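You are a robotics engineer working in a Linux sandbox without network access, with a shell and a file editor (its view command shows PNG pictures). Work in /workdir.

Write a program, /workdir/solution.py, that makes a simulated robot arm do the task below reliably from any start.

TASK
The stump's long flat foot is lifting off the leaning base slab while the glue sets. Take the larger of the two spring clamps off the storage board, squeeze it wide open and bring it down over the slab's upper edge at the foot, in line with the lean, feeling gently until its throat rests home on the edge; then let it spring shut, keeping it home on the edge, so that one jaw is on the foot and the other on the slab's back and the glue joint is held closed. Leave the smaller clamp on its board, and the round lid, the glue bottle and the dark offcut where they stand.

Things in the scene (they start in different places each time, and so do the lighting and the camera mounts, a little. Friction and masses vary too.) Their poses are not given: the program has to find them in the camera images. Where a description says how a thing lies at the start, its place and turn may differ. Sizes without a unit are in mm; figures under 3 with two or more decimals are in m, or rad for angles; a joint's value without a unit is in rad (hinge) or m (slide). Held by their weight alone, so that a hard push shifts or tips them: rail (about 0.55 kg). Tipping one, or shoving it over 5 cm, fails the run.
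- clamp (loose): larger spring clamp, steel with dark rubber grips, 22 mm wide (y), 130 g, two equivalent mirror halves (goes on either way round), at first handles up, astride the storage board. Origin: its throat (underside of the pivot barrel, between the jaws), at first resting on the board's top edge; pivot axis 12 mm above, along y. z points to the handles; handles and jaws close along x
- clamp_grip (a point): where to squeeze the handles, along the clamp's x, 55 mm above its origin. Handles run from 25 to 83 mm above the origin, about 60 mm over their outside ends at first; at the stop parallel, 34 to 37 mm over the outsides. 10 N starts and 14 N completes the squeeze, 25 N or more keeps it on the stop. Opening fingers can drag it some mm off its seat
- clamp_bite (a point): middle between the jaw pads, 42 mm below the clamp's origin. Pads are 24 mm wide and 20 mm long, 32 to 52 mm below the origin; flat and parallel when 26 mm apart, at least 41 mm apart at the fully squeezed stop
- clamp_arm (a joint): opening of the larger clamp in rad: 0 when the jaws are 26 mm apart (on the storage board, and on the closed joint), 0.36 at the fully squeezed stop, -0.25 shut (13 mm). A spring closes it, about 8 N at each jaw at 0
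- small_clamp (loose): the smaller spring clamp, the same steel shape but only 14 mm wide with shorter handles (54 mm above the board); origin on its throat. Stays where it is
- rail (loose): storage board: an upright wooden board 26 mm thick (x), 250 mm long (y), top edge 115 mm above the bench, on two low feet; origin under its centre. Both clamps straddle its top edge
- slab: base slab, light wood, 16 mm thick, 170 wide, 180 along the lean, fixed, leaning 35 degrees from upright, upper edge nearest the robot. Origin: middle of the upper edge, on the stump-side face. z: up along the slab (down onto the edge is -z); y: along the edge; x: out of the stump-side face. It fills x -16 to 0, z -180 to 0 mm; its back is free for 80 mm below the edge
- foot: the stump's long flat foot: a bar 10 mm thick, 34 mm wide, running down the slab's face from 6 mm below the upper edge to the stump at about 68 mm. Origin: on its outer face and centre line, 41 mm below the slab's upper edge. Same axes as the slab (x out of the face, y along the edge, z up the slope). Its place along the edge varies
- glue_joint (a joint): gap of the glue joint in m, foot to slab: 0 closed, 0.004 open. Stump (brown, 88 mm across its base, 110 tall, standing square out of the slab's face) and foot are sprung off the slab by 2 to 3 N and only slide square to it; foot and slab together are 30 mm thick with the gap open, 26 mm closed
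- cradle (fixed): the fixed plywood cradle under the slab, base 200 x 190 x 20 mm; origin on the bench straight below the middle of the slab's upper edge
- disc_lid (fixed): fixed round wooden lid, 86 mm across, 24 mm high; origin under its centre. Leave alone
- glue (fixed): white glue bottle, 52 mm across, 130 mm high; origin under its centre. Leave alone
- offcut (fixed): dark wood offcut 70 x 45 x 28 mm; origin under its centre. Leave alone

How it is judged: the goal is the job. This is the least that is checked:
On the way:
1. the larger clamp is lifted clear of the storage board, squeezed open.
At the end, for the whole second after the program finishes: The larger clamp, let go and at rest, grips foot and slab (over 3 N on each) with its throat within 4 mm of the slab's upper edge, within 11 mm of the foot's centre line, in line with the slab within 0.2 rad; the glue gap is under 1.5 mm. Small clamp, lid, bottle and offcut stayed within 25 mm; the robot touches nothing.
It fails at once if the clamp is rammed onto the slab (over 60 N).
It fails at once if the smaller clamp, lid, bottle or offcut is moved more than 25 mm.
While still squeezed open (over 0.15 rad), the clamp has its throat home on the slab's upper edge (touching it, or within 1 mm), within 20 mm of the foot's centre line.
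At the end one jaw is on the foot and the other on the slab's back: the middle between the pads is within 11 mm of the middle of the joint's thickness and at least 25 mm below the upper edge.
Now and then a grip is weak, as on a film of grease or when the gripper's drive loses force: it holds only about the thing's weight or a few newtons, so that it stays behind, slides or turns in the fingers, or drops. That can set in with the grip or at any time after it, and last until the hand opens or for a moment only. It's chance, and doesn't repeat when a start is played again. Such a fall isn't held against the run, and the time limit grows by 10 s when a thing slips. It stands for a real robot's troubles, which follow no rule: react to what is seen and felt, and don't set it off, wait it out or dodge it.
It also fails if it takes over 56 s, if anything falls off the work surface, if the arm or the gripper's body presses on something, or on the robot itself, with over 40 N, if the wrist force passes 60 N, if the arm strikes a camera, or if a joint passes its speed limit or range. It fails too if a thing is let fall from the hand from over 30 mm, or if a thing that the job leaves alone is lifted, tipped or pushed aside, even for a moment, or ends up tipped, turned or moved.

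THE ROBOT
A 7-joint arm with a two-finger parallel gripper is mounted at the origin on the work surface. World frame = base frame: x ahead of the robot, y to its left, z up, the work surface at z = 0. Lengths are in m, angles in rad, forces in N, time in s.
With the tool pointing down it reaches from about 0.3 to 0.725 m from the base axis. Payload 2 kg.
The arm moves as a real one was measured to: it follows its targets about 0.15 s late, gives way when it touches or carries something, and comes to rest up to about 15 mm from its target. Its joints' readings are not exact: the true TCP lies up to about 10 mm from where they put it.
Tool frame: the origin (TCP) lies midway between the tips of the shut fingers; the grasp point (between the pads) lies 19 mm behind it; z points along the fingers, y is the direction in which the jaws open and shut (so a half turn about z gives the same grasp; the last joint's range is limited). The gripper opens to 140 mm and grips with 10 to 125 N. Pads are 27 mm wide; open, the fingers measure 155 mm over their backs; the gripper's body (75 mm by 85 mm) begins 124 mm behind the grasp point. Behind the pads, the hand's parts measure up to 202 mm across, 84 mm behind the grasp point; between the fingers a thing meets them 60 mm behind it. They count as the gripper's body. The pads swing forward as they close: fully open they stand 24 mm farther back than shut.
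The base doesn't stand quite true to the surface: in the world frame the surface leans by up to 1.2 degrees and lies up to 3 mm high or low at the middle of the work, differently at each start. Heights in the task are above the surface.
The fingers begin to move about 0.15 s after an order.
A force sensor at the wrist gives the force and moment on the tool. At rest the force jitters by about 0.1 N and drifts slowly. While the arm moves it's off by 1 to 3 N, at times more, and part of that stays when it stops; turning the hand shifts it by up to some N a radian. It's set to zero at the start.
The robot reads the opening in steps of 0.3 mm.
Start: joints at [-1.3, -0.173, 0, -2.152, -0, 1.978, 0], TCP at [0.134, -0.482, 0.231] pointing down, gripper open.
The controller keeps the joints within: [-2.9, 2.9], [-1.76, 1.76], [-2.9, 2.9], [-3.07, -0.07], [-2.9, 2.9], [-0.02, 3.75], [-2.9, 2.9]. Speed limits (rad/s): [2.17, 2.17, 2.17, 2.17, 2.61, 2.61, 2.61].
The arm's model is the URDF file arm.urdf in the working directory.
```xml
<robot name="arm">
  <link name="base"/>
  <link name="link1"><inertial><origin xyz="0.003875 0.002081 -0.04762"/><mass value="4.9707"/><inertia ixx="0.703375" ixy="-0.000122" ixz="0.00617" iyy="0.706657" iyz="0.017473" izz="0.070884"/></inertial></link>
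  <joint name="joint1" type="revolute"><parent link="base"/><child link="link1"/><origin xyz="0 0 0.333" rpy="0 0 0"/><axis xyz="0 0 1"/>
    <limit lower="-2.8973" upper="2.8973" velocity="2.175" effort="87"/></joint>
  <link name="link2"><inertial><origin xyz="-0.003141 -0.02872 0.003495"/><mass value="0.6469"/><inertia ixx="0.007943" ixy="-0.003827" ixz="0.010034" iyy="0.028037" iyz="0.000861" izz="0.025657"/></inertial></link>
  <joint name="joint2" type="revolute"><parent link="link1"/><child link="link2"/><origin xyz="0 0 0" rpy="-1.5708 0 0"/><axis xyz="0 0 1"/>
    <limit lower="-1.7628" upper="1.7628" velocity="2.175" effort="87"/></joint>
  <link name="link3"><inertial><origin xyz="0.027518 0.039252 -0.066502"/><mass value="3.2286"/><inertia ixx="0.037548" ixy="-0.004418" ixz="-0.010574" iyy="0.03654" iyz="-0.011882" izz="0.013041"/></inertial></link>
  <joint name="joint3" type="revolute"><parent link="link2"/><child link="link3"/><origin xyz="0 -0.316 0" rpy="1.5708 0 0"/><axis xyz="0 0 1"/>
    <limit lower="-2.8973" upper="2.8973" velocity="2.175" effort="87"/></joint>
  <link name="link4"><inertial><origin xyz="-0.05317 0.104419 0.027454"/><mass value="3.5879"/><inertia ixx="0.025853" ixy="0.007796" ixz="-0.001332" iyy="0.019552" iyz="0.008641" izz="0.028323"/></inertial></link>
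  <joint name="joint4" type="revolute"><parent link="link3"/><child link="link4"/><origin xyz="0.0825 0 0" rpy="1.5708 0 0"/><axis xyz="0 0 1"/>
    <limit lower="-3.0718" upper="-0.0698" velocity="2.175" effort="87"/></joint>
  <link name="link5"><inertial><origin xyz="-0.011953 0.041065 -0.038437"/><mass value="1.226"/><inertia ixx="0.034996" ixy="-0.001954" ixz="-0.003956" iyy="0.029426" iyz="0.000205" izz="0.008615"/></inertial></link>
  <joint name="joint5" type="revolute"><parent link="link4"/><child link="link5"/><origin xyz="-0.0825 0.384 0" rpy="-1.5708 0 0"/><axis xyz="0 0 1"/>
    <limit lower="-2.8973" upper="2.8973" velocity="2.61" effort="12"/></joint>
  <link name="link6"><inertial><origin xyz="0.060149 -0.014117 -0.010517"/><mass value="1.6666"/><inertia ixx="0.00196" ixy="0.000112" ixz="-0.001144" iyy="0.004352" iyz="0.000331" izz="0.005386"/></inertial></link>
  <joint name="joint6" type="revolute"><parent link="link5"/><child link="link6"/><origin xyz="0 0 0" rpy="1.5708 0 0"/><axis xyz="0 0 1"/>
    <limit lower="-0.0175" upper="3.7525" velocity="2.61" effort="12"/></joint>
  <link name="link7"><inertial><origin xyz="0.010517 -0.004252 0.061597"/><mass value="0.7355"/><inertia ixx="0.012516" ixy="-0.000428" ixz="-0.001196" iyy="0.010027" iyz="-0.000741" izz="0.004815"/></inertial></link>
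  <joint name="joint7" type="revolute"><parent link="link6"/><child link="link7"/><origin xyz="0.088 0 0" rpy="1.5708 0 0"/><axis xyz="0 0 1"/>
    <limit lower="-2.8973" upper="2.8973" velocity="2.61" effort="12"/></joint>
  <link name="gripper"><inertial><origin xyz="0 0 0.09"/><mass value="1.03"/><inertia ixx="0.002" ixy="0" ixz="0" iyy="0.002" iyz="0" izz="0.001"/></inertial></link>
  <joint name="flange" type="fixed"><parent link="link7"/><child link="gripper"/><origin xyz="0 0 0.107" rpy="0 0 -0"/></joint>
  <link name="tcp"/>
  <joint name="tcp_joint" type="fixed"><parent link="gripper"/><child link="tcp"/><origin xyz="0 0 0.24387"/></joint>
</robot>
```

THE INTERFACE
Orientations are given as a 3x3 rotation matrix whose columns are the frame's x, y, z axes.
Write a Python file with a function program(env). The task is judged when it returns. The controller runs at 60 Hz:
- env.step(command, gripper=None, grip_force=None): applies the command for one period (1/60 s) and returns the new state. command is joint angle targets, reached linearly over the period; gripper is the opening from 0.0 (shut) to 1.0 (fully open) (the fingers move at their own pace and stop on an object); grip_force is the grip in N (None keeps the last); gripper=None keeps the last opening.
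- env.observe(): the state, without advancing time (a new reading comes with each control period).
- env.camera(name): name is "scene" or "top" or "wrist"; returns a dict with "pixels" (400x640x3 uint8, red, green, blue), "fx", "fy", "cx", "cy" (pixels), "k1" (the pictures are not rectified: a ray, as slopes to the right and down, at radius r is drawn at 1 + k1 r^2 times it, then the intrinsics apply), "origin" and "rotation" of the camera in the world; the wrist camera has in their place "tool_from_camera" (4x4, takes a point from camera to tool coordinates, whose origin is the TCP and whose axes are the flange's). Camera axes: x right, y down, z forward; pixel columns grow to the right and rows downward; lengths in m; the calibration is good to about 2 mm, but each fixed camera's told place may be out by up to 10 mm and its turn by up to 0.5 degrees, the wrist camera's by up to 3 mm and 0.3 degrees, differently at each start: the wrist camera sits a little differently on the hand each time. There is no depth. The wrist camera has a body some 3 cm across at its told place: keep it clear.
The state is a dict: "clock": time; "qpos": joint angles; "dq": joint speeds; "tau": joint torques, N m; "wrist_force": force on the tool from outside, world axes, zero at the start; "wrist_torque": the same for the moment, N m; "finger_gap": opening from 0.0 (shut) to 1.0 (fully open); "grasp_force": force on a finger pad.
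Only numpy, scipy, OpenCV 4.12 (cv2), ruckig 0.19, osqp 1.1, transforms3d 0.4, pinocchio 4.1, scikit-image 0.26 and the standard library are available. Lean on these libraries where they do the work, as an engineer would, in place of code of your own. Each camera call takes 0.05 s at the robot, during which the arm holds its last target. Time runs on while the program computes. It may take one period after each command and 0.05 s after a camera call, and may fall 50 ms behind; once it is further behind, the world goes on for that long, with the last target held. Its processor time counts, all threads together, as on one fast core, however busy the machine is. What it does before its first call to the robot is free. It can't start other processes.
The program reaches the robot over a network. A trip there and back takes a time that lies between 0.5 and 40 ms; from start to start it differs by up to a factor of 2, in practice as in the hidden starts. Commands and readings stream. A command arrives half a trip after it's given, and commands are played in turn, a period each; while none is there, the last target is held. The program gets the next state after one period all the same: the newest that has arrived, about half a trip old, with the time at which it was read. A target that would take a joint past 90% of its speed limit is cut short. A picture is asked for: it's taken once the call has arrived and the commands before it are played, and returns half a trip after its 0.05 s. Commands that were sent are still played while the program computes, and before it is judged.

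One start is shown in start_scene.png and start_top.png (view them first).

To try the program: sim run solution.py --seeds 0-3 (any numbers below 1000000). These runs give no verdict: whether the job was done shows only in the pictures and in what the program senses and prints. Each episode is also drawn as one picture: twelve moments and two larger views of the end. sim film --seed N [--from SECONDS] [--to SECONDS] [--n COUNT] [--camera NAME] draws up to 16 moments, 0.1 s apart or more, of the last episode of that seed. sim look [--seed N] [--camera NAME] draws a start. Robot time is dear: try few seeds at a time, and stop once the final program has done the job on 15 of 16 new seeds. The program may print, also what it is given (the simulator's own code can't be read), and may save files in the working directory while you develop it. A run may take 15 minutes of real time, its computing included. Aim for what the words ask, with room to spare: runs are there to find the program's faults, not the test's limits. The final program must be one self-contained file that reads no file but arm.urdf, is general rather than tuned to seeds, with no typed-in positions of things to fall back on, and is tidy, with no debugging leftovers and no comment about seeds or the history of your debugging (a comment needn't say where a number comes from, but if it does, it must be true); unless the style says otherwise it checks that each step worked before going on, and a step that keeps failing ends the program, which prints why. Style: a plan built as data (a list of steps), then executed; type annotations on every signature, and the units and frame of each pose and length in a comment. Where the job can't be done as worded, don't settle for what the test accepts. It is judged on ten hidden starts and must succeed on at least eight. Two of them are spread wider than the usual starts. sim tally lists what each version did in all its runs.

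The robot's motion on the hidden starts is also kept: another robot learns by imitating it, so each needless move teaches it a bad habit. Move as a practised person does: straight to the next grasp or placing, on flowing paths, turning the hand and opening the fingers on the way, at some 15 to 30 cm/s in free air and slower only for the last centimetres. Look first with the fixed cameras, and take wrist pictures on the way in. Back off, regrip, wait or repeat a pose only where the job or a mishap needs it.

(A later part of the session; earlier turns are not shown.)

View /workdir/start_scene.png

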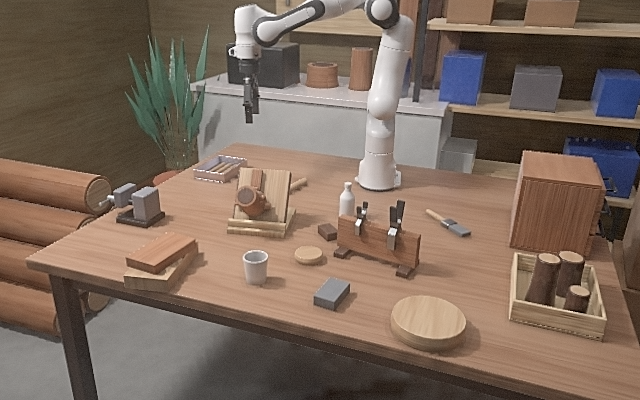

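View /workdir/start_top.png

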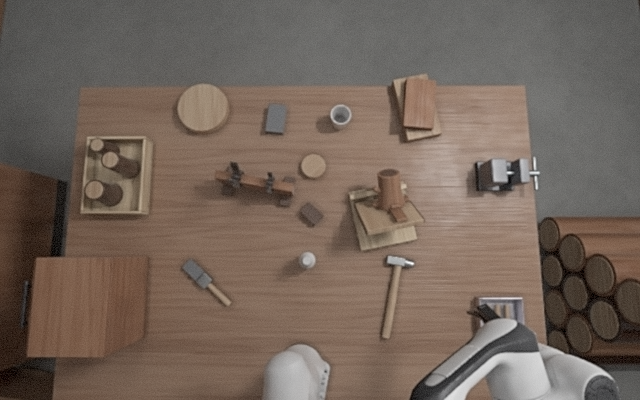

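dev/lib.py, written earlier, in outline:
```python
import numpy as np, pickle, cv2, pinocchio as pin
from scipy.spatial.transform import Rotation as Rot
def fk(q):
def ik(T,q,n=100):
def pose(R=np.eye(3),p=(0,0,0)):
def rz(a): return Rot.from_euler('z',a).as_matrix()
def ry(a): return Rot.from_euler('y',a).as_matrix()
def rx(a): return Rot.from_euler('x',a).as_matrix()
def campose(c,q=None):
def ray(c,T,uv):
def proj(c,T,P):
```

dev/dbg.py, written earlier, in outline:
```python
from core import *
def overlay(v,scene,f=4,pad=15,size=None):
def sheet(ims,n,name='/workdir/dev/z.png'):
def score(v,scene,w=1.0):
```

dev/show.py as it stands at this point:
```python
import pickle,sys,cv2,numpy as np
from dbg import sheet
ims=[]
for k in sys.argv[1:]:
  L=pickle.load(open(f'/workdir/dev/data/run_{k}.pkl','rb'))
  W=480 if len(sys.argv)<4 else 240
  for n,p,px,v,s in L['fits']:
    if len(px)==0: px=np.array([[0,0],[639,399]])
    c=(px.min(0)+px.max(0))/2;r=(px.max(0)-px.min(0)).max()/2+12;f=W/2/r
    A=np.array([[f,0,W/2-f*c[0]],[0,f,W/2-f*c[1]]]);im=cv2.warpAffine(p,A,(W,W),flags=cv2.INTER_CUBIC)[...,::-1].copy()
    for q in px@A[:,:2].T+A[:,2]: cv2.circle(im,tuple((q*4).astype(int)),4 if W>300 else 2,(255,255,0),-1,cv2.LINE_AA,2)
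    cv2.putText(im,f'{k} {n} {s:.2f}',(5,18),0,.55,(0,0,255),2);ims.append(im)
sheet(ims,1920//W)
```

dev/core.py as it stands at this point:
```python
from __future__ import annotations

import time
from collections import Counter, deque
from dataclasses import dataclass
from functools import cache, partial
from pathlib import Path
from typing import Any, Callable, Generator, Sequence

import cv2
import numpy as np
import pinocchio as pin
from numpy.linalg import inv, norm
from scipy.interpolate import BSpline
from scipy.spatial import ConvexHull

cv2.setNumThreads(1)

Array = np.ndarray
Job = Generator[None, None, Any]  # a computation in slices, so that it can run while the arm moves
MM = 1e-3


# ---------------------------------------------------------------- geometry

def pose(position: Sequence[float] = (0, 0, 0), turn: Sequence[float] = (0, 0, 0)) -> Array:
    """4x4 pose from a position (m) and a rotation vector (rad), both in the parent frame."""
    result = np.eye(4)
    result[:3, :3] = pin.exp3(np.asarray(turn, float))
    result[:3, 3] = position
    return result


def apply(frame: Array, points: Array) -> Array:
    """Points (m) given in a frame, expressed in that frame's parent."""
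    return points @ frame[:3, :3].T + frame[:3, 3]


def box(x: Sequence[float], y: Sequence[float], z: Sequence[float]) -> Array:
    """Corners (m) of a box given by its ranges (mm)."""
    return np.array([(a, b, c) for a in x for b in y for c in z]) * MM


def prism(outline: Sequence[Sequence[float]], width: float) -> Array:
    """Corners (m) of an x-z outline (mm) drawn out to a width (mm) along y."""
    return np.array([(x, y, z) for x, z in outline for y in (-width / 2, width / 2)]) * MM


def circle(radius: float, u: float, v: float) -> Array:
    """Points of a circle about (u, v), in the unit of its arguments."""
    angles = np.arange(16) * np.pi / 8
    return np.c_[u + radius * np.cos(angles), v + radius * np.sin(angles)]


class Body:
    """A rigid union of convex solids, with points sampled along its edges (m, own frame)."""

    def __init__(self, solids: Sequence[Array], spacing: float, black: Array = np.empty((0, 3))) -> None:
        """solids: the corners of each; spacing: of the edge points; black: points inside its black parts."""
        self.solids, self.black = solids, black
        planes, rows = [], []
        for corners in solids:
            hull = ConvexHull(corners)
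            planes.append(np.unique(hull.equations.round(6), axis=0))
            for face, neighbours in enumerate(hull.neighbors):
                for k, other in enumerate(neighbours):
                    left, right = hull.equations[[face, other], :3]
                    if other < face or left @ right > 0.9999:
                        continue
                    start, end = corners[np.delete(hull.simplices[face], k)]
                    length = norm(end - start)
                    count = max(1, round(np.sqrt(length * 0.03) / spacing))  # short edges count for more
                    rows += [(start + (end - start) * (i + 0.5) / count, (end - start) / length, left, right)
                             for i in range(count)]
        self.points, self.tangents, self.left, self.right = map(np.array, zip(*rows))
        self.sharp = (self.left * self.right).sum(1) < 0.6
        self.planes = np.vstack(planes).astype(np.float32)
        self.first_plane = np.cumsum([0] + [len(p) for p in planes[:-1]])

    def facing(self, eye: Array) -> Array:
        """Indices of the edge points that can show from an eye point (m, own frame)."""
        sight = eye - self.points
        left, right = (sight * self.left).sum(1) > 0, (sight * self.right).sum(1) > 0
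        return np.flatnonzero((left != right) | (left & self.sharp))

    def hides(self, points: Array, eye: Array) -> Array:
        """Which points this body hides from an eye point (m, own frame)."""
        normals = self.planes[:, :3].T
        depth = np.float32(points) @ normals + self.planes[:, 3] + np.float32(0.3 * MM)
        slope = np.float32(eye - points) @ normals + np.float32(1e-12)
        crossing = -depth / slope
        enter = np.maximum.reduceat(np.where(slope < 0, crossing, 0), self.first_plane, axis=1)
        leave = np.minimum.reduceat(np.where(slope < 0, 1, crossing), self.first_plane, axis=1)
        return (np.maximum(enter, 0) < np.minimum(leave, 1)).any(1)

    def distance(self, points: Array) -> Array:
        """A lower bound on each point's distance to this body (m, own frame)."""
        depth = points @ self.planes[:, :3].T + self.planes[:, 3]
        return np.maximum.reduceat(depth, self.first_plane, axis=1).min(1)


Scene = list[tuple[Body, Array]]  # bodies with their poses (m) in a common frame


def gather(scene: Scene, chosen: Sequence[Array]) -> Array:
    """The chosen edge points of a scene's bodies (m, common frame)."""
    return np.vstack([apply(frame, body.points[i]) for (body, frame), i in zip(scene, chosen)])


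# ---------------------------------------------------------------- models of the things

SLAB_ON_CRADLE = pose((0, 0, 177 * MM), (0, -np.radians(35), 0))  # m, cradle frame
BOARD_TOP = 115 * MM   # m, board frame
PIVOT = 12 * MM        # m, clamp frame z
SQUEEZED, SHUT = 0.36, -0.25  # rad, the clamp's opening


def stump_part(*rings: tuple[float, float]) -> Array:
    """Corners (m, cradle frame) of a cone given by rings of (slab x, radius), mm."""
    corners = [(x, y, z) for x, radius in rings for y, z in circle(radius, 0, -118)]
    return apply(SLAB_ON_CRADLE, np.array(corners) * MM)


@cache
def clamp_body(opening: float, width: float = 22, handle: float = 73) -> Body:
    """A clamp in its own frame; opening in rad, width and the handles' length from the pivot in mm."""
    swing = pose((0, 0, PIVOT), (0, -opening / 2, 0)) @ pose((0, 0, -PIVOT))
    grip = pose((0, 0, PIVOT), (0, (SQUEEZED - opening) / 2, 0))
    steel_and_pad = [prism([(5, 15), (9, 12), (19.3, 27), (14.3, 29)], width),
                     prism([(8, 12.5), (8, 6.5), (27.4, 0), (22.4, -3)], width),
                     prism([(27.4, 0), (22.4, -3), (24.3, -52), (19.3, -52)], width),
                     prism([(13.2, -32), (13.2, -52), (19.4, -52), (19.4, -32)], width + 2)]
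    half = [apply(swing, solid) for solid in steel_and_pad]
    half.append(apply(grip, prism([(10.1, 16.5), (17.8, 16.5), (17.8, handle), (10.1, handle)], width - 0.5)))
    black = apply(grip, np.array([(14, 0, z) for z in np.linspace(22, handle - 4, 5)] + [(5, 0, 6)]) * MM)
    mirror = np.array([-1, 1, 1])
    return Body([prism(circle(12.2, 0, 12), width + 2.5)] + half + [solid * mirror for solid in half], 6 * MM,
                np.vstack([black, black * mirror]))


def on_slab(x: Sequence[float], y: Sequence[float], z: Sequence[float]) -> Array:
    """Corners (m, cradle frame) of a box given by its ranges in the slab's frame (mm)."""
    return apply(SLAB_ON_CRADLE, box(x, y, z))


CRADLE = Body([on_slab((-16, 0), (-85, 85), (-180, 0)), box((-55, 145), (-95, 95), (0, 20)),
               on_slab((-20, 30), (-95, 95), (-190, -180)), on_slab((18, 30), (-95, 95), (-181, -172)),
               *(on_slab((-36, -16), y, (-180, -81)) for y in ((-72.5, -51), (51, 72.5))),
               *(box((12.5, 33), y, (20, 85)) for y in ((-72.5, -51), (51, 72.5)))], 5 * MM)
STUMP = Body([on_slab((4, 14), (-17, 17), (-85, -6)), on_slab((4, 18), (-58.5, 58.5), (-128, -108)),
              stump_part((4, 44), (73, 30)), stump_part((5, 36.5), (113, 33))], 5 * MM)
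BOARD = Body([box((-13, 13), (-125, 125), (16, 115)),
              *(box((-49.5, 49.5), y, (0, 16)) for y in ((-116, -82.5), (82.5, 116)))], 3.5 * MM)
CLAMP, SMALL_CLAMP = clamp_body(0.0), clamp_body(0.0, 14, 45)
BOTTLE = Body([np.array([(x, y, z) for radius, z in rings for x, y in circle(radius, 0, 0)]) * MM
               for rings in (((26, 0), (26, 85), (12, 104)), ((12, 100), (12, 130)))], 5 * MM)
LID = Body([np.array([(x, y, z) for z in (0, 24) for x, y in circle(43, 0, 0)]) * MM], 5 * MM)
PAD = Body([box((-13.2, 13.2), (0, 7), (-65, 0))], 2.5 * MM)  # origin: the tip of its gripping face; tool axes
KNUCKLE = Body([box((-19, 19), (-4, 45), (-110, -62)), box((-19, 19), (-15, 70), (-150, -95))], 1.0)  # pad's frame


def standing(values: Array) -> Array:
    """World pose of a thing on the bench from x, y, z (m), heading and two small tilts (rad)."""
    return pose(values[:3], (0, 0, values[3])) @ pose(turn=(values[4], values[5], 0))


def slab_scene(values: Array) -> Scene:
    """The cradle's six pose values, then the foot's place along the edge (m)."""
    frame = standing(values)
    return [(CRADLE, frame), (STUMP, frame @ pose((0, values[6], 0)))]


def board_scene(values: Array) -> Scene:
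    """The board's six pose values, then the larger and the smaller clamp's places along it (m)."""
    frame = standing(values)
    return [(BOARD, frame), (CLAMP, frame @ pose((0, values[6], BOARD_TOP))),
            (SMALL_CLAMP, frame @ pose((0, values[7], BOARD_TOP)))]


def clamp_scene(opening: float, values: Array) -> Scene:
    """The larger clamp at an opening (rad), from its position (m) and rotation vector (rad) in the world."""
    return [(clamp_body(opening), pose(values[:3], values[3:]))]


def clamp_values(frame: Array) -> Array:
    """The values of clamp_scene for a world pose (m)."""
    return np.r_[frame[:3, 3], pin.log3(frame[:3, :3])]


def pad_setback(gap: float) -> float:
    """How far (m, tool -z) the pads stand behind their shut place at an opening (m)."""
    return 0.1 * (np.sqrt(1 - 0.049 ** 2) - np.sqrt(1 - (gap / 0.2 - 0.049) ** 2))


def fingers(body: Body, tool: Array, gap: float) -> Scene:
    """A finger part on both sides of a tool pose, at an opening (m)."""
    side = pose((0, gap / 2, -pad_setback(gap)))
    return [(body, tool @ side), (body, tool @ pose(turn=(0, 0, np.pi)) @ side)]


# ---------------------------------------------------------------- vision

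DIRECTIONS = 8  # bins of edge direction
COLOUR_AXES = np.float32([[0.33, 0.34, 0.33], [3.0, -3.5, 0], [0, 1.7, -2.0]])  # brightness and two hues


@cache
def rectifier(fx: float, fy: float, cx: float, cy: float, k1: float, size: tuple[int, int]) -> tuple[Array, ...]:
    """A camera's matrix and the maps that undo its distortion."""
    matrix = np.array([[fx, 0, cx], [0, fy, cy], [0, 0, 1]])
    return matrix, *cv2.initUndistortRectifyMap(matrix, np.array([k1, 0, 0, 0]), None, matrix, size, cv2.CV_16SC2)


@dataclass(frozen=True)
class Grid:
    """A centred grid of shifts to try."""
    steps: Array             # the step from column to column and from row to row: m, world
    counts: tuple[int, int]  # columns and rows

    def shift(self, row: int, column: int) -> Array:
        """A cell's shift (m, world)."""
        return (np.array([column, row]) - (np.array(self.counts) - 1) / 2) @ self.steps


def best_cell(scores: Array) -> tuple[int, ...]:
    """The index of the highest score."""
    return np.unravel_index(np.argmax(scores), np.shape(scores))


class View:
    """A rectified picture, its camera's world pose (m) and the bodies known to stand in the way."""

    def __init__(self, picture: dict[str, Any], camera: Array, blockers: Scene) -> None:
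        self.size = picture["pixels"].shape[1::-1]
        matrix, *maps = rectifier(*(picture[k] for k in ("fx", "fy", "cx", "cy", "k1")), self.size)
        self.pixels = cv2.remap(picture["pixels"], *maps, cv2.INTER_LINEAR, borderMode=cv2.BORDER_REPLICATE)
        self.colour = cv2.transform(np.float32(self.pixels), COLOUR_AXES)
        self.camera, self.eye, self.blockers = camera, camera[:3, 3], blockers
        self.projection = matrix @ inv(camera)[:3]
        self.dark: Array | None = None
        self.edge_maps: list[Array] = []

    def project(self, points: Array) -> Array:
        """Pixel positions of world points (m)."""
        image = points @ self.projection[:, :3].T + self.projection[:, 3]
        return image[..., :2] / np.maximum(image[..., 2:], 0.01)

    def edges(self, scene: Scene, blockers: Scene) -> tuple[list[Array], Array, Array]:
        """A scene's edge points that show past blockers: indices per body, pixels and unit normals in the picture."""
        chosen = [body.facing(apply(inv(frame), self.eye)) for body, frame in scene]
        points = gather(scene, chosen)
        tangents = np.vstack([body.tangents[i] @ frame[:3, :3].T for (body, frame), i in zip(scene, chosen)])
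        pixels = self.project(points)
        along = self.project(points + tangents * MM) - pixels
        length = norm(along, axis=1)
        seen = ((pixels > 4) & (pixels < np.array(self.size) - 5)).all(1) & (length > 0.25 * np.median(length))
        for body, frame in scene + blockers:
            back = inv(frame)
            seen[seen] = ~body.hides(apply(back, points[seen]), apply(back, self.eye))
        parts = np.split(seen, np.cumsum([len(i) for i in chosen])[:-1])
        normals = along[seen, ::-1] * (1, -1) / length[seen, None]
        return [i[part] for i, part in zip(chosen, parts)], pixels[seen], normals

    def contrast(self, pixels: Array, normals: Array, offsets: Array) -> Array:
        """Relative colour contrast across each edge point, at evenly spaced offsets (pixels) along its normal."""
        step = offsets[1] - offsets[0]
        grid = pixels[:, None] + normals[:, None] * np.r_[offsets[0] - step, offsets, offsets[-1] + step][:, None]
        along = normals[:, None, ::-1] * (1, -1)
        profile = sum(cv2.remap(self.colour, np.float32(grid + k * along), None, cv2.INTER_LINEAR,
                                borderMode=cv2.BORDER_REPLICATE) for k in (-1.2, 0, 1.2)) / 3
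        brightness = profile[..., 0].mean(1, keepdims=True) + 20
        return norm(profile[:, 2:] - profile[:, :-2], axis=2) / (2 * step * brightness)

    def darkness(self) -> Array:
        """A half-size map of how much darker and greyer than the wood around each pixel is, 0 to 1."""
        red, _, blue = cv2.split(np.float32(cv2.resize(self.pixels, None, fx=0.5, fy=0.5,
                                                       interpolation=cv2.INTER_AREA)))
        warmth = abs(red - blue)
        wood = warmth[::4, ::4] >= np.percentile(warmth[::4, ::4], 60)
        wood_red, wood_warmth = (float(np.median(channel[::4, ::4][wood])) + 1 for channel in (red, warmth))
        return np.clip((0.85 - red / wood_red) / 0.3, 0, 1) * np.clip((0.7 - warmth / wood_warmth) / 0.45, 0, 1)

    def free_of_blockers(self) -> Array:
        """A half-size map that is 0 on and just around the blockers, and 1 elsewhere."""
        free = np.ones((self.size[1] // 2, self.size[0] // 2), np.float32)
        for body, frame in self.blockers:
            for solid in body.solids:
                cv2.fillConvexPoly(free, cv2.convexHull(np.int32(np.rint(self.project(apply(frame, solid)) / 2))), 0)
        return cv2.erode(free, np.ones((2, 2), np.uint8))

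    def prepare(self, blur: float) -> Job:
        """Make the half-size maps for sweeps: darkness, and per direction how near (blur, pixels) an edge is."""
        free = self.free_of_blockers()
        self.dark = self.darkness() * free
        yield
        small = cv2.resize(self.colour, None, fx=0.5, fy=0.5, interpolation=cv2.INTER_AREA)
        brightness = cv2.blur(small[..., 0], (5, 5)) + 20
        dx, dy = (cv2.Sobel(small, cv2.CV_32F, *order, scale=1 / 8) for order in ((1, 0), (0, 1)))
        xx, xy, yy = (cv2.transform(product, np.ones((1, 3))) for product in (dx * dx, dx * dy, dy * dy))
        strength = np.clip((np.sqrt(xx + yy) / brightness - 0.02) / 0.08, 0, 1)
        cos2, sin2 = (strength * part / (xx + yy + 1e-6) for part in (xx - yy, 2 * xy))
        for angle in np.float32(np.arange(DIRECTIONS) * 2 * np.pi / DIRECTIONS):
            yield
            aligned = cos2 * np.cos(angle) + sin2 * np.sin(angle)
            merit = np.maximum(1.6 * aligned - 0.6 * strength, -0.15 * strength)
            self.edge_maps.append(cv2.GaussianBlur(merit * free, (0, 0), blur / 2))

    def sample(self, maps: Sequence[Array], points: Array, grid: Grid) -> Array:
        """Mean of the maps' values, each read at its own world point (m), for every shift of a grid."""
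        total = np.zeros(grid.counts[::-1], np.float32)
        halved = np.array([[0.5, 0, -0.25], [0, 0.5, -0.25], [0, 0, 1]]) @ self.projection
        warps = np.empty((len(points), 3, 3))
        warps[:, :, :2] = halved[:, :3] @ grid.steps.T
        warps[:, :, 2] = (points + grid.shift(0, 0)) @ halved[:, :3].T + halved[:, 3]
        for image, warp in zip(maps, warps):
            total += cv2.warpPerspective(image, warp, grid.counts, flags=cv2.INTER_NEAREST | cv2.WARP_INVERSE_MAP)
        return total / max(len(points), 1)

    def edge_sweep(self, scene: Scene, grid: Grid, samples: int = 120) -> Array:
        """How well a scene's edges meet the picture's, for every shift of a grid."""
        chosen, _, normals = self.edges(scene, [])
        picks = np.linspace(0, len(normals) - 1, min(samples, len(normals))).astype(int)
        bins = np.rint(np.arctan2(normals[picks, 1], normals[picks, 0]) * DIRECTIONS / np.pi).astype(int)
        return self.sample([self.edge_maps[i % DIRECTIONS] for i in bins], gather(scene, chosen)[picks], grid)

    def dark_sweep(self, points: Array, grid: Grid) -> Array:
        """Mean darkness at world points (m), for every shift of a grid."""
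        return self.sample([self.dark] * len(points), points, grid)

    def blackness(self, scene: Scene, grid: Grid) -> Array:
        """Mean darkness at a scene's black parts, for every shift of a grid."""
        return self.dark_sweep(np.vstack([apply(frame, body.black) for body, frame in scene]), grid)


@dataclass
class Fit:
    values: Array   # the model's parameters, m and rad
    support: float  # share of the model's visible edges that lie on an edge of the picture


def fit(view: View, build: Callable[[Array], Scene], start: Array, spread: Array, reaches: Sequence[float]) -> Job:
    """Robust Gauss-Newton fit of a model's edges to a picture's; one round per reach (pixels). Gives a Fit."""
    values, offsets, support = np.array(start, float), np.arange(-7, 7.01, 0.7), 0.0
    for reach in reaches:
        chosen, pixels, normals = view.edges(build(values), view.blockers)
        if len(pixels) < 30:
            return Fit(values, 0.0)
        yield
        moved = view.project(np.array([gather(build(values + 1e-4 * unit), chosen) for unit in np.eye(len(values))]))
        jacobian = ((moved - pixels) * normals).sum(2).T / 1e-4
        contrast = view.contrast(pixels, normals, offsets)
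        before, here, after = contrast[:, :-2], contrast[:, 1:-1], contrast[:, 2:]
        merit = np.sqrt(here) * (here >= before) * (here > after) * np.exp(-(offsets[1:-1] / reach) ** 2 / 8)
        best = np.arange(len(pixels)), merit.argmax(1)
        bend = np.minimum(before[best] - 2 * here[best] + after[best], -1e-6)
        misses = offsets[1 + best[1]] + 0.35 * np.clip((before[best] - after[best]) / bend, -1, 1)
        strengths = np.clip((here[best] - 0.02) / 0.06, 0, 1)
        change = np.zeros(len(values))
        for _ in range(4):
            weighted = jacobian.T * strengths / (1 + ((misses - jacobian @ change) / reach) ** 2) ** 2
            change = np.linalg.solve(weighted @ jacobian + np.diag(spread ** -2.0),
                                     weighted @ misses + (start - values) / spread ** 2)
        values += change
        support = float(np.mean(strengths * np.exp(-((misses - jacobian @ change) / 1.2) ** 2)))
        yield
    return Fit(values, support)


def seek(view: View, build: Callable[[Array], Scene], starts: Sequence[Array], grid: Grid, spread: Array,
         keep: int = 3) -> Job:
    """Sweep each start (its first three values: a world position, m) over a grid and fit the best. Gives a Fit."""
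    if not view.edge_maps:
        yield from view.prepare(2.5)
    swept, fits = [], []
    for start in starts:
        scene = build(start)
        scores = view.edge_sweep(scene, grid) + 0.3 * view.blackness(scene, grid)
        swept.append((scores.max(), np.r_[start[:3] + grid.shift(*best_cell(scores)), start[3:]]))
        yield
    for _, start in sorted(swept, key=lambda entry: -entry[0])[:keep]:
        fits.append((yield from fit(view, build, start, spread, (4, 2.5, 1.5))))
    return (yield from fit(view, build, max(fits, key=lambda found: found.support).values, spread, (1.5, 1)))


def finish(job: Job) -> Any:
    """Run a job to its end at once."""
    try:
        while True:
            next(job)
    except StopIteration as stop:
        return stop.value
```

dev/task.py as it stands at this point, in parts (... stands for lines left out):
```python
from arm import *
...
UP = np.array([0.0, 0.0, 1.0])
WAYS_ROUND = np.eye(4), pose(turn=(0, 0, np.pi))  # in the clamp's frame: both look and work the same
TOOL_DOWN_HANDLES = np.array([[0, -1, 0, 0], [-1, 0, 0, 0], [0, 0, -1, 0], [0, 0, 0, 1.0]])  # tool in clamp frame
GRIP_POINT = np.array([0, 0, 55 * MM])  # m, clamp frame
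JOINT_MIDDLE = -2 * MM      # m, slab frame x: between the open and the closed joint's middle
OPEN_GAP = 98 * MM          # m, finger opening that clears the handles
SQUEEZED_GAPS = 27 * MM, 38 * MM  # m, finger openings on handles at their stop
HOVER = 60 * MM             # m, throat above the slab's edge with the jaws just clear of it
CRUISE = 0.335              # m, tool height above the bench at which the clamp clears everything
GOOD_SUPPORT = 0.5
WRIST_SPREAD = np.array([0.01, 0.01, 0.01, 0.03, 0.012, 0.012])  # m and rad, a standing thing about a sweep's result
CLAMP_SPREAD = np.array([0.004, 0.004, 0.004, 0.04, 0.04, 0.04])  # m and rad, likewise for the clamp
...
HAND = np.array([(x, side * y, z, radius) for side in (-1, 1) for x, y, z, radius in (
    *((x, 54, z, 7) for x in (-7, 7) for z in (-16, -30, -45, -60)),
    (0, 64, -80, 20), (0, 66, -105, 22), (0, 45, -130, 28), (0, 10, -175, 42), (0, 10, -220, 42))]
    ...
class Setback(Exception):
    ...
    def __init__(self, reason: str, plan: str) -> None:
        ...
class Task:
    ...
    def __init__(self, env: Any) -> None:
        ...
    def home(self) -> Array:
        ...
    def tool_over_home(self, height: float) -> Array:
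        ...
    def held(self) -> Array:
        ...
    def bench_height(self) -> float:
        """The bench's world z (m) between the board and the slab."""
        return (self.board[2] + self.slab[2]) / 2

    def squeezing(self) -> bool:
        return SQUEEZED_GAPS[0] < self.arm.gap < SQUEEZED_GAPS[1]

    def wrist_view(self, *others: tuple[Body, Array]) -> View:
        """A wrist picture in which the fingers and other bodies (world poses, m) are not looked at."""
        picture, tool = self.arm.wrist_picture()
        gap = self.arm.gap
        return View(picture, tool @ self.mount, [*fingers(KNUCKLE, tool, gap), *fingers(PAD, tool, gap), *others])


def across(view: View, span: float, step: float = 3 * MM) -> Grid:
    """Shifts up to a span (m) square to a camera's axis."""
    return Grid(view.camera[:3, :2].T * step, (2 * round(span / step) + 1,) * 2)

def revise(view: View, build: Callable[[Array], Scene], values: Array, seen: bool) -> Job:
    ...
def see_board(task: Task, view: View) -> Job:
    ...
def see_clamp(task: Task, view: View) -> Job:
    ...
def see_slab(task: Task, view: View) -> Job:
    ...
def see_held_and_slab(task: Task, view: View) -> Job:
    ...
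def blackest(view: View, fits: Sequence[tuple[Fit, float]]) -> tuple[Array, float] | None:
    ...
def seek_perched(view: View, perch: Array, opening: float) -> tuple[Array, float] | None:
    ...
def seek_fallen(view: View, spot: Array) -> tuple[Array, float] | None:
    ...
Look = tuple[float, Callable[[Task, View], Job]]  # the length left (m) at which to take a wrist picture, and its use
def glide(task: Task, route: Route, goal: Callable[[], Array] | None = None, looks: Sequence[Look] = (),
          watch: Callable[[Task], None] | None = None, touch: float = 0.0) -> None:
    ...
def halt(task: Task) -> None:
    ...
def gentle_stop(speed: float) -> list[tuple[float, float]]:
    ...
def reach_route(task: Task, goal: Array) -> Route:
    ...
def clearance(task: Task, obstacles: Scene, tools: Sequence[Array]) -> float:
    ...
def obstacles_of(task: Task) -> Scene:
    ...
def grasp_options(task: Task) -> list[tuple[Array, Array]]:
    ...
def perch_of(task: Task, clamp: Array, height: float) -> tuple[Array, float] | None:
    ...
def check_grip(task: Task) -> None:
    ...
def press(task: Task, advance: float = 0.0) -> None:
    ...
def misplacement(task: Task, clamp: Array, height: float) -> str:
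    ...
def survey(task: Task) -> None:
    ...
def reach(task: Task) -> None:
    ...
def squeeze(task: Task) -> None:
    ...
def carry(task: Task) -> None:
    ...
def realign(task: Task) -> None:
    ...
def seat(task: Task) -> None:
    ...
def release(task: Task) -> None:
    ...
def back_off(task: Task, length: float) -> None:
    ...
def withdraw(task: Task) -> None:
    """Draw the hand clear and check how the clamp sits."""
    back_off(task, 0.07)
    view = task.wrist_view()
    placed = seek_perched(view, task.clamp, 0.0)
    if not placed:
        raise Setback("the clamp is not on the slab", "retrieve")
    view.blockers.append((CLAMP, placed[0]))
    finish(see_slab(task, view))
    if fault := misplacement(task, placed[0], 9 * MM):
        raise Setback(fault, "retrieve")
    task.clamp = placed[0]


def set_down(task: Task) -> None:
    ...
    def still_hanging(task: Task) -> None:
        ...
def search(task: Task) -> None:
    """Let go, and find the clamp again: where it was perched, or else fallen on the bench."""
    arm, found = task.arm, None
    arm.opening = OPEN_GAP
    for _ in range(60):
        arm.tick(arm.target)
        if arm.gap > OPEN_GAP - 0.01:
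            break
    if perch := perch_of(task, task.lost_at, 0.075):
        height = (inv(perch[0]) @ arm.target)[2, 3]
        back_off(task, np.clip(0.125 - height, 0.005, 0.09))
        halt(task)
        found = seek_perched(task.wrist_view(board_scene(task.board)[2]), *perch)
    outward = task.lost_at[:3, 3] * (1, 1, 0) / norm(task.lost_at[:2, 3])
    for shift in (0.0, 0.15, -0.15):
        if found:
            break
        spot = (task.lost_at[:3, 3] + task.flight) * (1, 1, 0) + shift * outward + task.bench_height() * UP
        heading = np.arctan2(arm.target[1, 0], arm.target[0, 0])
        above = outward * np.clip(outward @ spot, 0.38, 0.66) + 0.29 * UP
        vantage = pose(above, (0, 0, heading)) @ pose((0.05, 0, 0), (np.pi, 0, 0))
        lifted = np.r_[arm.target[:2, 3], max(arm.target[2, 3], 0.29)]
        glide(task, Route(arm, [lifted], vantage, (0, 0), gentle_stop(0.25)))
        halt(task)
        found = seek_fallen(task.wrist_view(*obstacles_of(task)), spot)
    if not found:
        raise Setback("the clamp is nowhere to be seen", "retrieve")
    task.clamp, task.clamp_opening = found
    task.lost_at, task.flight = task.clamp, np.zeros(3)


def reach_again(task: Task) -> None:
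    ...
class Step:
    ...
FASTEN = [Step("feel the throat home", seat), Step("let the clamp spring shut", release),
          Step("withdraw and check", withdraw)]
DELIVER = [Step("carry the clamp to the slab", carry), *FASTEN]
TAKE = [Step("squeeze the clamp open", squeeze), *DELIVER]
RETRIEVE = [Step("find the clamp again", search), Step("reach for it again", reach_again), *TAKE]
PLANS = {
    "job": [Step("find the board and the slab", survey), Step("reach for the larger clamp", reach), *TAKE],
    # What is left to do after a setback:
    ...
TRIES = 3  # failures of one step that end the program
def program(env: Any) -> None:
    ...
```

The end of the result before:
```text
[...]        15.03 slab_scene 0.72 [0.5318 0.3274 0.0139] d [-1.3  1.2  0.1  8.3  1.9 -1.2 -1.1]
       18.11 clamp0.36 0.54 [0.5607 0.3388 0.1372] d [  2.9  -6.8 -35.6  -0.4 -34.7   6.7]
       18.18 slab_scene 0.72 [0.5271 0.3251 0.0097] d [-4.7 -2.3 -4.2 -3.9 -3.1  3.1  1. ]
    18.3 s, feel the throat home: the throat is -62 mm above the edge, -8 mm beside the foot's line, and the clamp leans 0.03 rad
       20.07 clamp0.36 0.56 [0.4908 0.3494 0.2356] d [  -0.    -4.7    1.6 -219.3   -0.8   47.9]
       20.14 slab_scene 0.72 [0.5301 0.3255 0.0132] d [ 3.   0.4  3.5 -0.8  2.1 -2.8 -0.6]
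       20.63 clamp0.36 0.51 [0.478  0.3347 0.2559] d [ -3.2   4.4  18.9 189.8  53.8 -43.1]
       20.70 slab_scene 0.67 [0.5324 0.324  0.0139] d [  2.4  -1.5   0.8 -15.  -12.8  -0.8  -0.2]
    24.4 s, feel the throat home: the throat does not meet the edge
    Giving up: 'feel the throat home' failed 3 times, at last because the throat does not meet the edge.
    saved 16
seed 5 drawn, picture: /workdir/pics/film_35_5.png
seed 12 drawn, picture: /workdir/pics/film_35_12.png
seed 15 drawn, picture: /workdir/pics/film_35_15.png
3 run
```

```bash
cd /workdir/dev; export OMP_NUM_THREADS=1 OPENBLAS_NUM_THREADS=1; cat > hk.py <<'E'
import lib,pickle,sys
from dbg import *
from task import *
ims=[]
for k,i in((14,5),(15,6),(16,5),(16,2)):
    L=pickle.load(open(f'data/run_{k}.pkl','rb'))
    n,p,b,a=L['pics'][i];g=a['finger_gap']*.14;T=np.eye(4)
    v=View(p,L['end']['mount'],fingers(KNUCKLE,T,g)+fingers(PAD,T,g))
    im=np.clip(v.pixels*1.5,0,255)[...,::-1].astype(np.uint8).copy()
    im=cv2.resize(im,None,fx=1.5,fy=1.5)
    for body,fr in v.blockers:
        for s in body.solids: cv2.polylines(im,[cv2.convexHull(np.int32(1.5*v.project(apply(fr,s))))],True,(0,255,0))
    if i>2:
      for q in v.edges([(clamp_body(SQUEEZED),inv(pose(GRIP_POINT)@TOOL_DOWN_HANDLES@pose((0,0,.019))))],[])[1]: cv2.circle(im,tuple((q*1.5).astype(int)),1,(255,255,0),-1)
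    ims.append(im)
sheet(ims,2)
E
python hk.py; git -C /workdir log 2>&1 | head -1; grep -n KNUCKLE *.py | head
```

View /workdir/dev/z.png

```text
bash: line 141: git: command not found
core.py:159:KNUCKLE = Body([box((-19, 19), (-4, 45), (-110, -62)), box((-19, 19), (-15, 70), (-150, -95))], 1.0)  # pad's frame
full.py:159:KNUCKLE = Body([box((-19, 19), (-4, 45), (-110, -62)), box((-19, 19), (-15, 70), (-150, -95))], 1.0)  # pad's frame
full.py:773:        return View(picture, tool @ self.mount, [*fingers(KNUCKLE, tool, gap), *fingers(PAD, tool, gap), *others])
full.py:1007:    view = View(picture, np.array(picture["tool_from_camera"]), fingers(KNUCKLE, np.eye(4), gap))
hk.py:8:    v=View(p,L['end']['mount'],fingers(KNUCKLE,T,g)+fingers(PAD,T,g))
sf.py:20:    v=View(p,T@t.mount,fingers(KNUCKLE,T,g)+fingers(PAD,T,g)+ob)
shape3.py:21:    T=lib.fk(s['qpos']);V.append(View(c,T@c['tool_from_camera'],fingers(KNUCKLE,T,.091)+fingers(PAD,T,.091)));X.append(np.array([.585,-.302,-.002,.394,0,0.025,.011]))
shape3.py:26:    V.append(View(c,T@c['tool_from_camera'],fingers(KNUCKLE,T,.085)+fingers(PAD,T,.085)+[(CLAMP,T@pose((0,0,.1),(np.pi,0,0))@pose(turn=(0,0,np.pi/2)))]));X.append(x)
shape4.py:18:        c=L['pics'][i][1];V.append(View(c,c['tool_from_camera'],fingers(KNUCKLE,np.eye(4),.032)+fingers(PAD,np.eye(4),.032)));X.append(np.array([0,0,0.003,0,0,0,1]))
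task.py:76:        return View(picture, tool @ self.mount, [*fingers(KNUCKLE, tool, gap), *fingers(PAD, tool, gap), *others])
```

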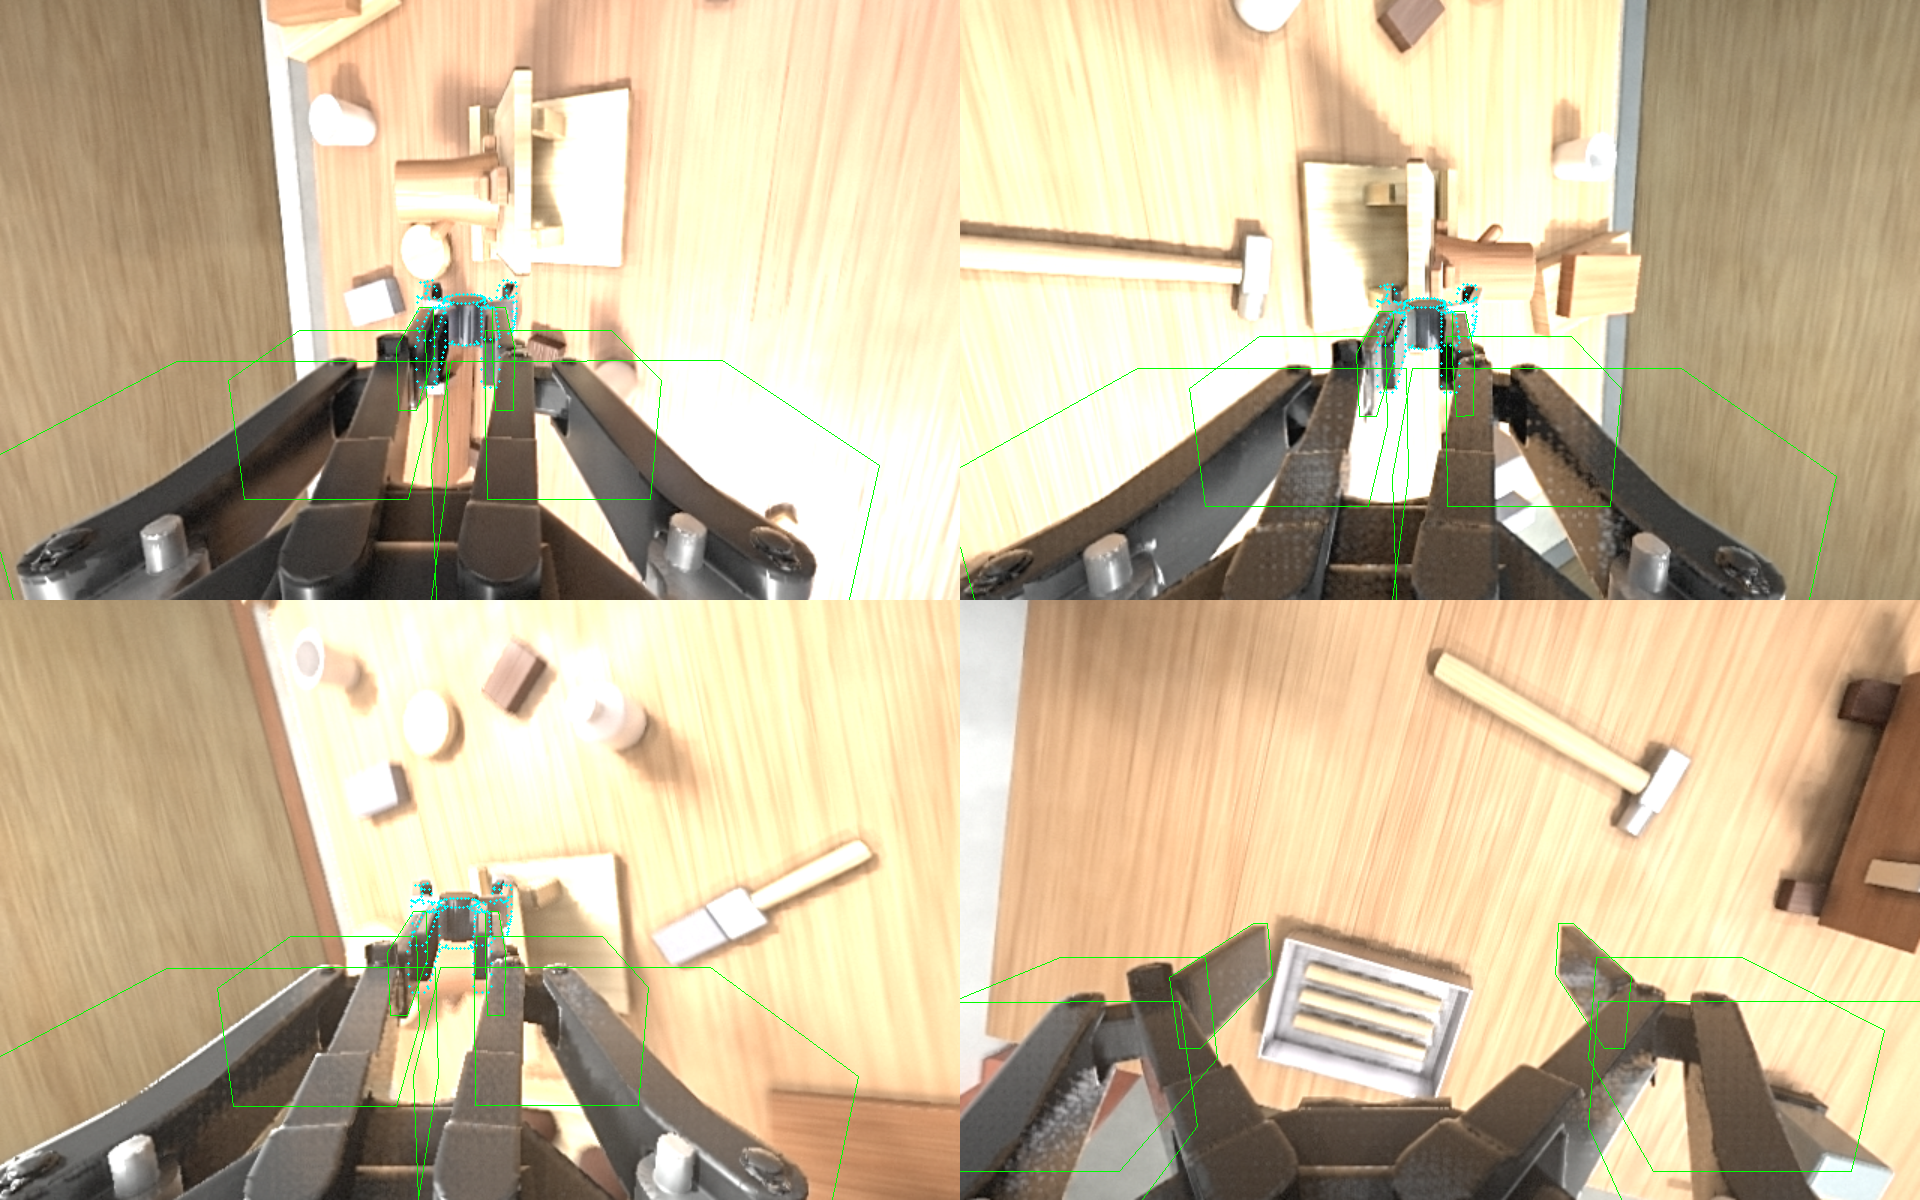

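```bash
cd /workdir/dev; export OMP_NUM_THREADS=1 OPENBLAS_NUM_THREADS=1; python - <<'E'
def rep(a,b):
    global s
    assert s.count(a)>=1,a
    s=s.replace(a,b)
s=open('core.py').read()
rep("KNUCKLE = Body([box((-19, 19), (-4, 45), (-110, -62)), box((-19, 19), (-15, 70), (-150, -95))], 1.0)  # pad's frame",
"KNUCKLE = Body([box((-15, 15), (2, 45), (-120, -68))], 1.0)  # in the pad's frame\nLINKAGE = Body([box((-19, 19), (-115, 115), (-170, -70))], 1.0)  # all that is behind the pads; tool frame")
rep('''        self.dark: Array | None = None
''','''        self.free = np.ones((self.size[1] // 2, self.size[0] // 2), np.float32)  # 0 where sweeps are not to look
        self.dark: Array | None = None
''')
i=s.index("    def free_of_blockers");j=s.index("    def prepare")
s=s[:i]+'''    def blank_out(self, scene: Scene) -> None:
        """Keep sweeps and fits off the parts of the picture that known bodies (world poses, m) cover."""
        self.blockers += scene
        for body, frame in scene:
            for solid in body.solids:
                outline = cv2.convexHull(np.int32(np.rint(self.project(apply(frame, solid)) / 2)))
                cv2.fillConvexPoly(self.free, outline, 0)
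                cv2.polylines(self.free, [outline], True, 0, 2)

'''+s[j:]
rep('''        free = self.free_of_blockers()
        self.dark = self.darkness() * free''','''        self.dark = self.darkness() * self.free''')
rep("merit * free","merit * self.free")
rep("chosen, _, normals = self.edges(scene, [])","chosen, _, normals = self.edges(scene, [] if self.free.min() == 0 else self.blockers)")
open('core.py','w').write(s)
s=open('task.py').read()
rep('''    def wrist_view(self, *others: tuple[Body, Array]) -> View:
        """A wrist picture in which the fingers and other bodies (world poses, m) are not looked at."""
        picture, tool = self.arm.wrist_picture()
        gap = self.arm.gap
        return View(picture, tool @ self.mount, [*fingers(KNUCKLE, tool, gap), *fingers(PAD, tool, gap), *others])
''','''    def wrist_view(self) -> View:
        """A wrist picture, with the fingers as what stands in the way."""
        picture, tool = self.arm.wrist_picture()
        return View(picture, tool @ self.mount, fingers(KNUCKLE, tool, self.arm.gap) + fingers(PAD, tool, self.arm.gap))
''')
rep("        found = seek_perched(task.wrist_view(board_scene(task.board)[2]), *perch)","""        view = task.wrist_view()
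        view.blank_out(board_scene(task.board)[2:])
        found = seek_perched(view, *perch)""")
rep("        found = seek_fallen(task.wrist_view(*obstacles_of(task)), spot)","""        view = task.wrist_view()
        view.blank_out([*view.blockers, (LINKAGE, arm.tool), *obstacles_of(task)])
        found = seek_fallen(view, spot)""")
open('task.py','w').write(s)
E
cat > th.py <<'E'
import lib,pickle,sys
from dbg import *
from task import *
np.set_printoptions(precision=0,suppress=True,linewidth=200)
N=inv(pose(GRIP_POINT)@TOOL_DOWN_HANDLES@pose((0,0,.019)))
def d(f): x=inv(N)@pose(f.values[:3],f.values[3:]);return np.r_[x[:3,3],pin.log3(x[:3,:3])]*1e3
for k in range(17):
    L=pickle.load(open(f'data/run_{k}.pkl','rb'))
    if 'end' not in L: continue
    for i,(n,p,b,a) in enumerate(L['pics']):
        g=a['finger_gap']*.14;T=np.eye(4)
        if n!='wrist' or not .028<g<.036 or i>8: continue
        v=View(p,L['end']['mount'],fingers(KNUCKLE,T,g)+fingers(PAD,T,g));B=partial(clamp_scene,SQUEEZED)
        f=finish(fit(v,B,clamp_values(N),CLAMP_SPREAD,(4,2.5,1.5,1.5,1)))
        starts=[clamp_values(N@pose(GRIP_POINT,(t,0,0))@pose(-GRIP_POINT)) for t in np.linspace(-.6,.6,7)]
        w=finish(seek(v,B,starts,Grid(T[:3,[0,2]].T*[[3*MM],[5*MM]],(15,17)),CLAMP_SPREAD,2))
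        print(k,i,d(f),'%.2f'%f.support,'  ',d(w),'%.2f'%w.support)
E
python th.py
```

```text
9 5 [  2.  -2.  -2. -11. -19.  -5.] 0.75    [  2.  -2.  -3. -10. -19.  -6.] 0.75
9 6 [  2.  -2.  -2. -12. -17.   2.] 0.75    [  2.  -2.  -3. -12. -18.   0.] 0.75
9 7 [  2.  -1.  -1. -15. -22.   6.] 0.70    [  2.  -1.  -2. -13. -23.   6.] 0.69
10 5 [  2.  -2.  -6.   1. -23.  -5.] 0.76    [  2.  -3.  -7.   3. -24.  -6.] 0.77
10 6 [  2.  -2.  -7.   0. -17.  -1.] 0.73    [  2.  -3. -10.   8. -24.  -2.] 0.74
10 7 [  2.  -3.  -6.  -7. -13.   5.] 0.71    [  2.  -4. -11.   3. -17.   4.] 0.69
11 5 [  2.  -1.  -2.  -3. -23.   7.] 0.73    [  2.  -2.  -3.  -1. -24.   8.] 0.73
11 6 [  2.  -1.  -1.  -8. -17.   1.] 0.74    [  2.  -2.  -3.  -4. -16.  -2.] 0.73
11 7 [  2.  -1.  -0.  -9. -22.   4.] 0.75    [  2.  -1.  -0.  -9. -23.   5.] 0.75
12 5 [-1.  3. -5.  6. 13. -8.] 0.74    [-1.  3. -5.  7. 14. -8.] 0.74
12 6 [-1.  3. -6.  5. 15.  0.] 0.72    [-1.  3. -4. -2. 11.  0.] 0.75
12 7 [-1.  4. -4. -2. 14.  0.] 0.71    [-1.  3. -5.  1. 14.  1.] 0.71
14 5 [  2.  -2.  -6.  -4. -17.  -2.] 0.77    [  2.  -2.  -7.  -3. -18.  -4.] 0.78
14 6 [  1.  -2.  -7.   0. -12.  -5.] 0.75    [  1.  -3. -10.   6. -15.  -5.] 0.75
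14 7 [  1.  -3.  -8.   3. -13.  -5.] 0.75    [  1.  -3. -11.   6. -15.  -6.] 0.76
14 8 [  2.  -2.  -7.  -3. -20.  -4.] 0.76    [  2.  -3. -10.   3. -19.  -5.] 0.74
15 5 [  2.  -1.  -2. -14. -28.  -2.] 0.74    [  2.  -1.  -3. -13. -30.  -2.] 0.74
15 6 [  1.  -2.  -6.  -4. -26.  -7.] 0.71    [  1.  -2.  -8.  -1. -27.  -9.] 0.71
15 7 [  1.  -2.  -6.  -2. -25.  -8.] 0.71    [  1.  -2.  -8.   1. -24. -11.] 0.71
15 8 [  1.  -1.  -4. -12. -27. -12.] 0.71    [  1.  -2.  -9.   1. -26. -11.] 0.70
16 5 [ -0.   4.  -1. -15.   8.   1.] 0.72    [ -0.   4.  -1. -15.   9.   1.] 0.72
16 6 [ -0.   4.  -0. -15.  10.   3.] 0.74    [ -0.   4.   0. -15.   9.   2.] 0.73
16 7 [ -1.   4.  -1. -13.  13.   2.] 0.72    [ -1.   4.  -1. -13.  12.   3.] 0.74
16 8 [ -0.   4.   0. -13.   8.   6.] 0.73    [ -0.   4.   1. -14.   8.   6.] 0.73
```

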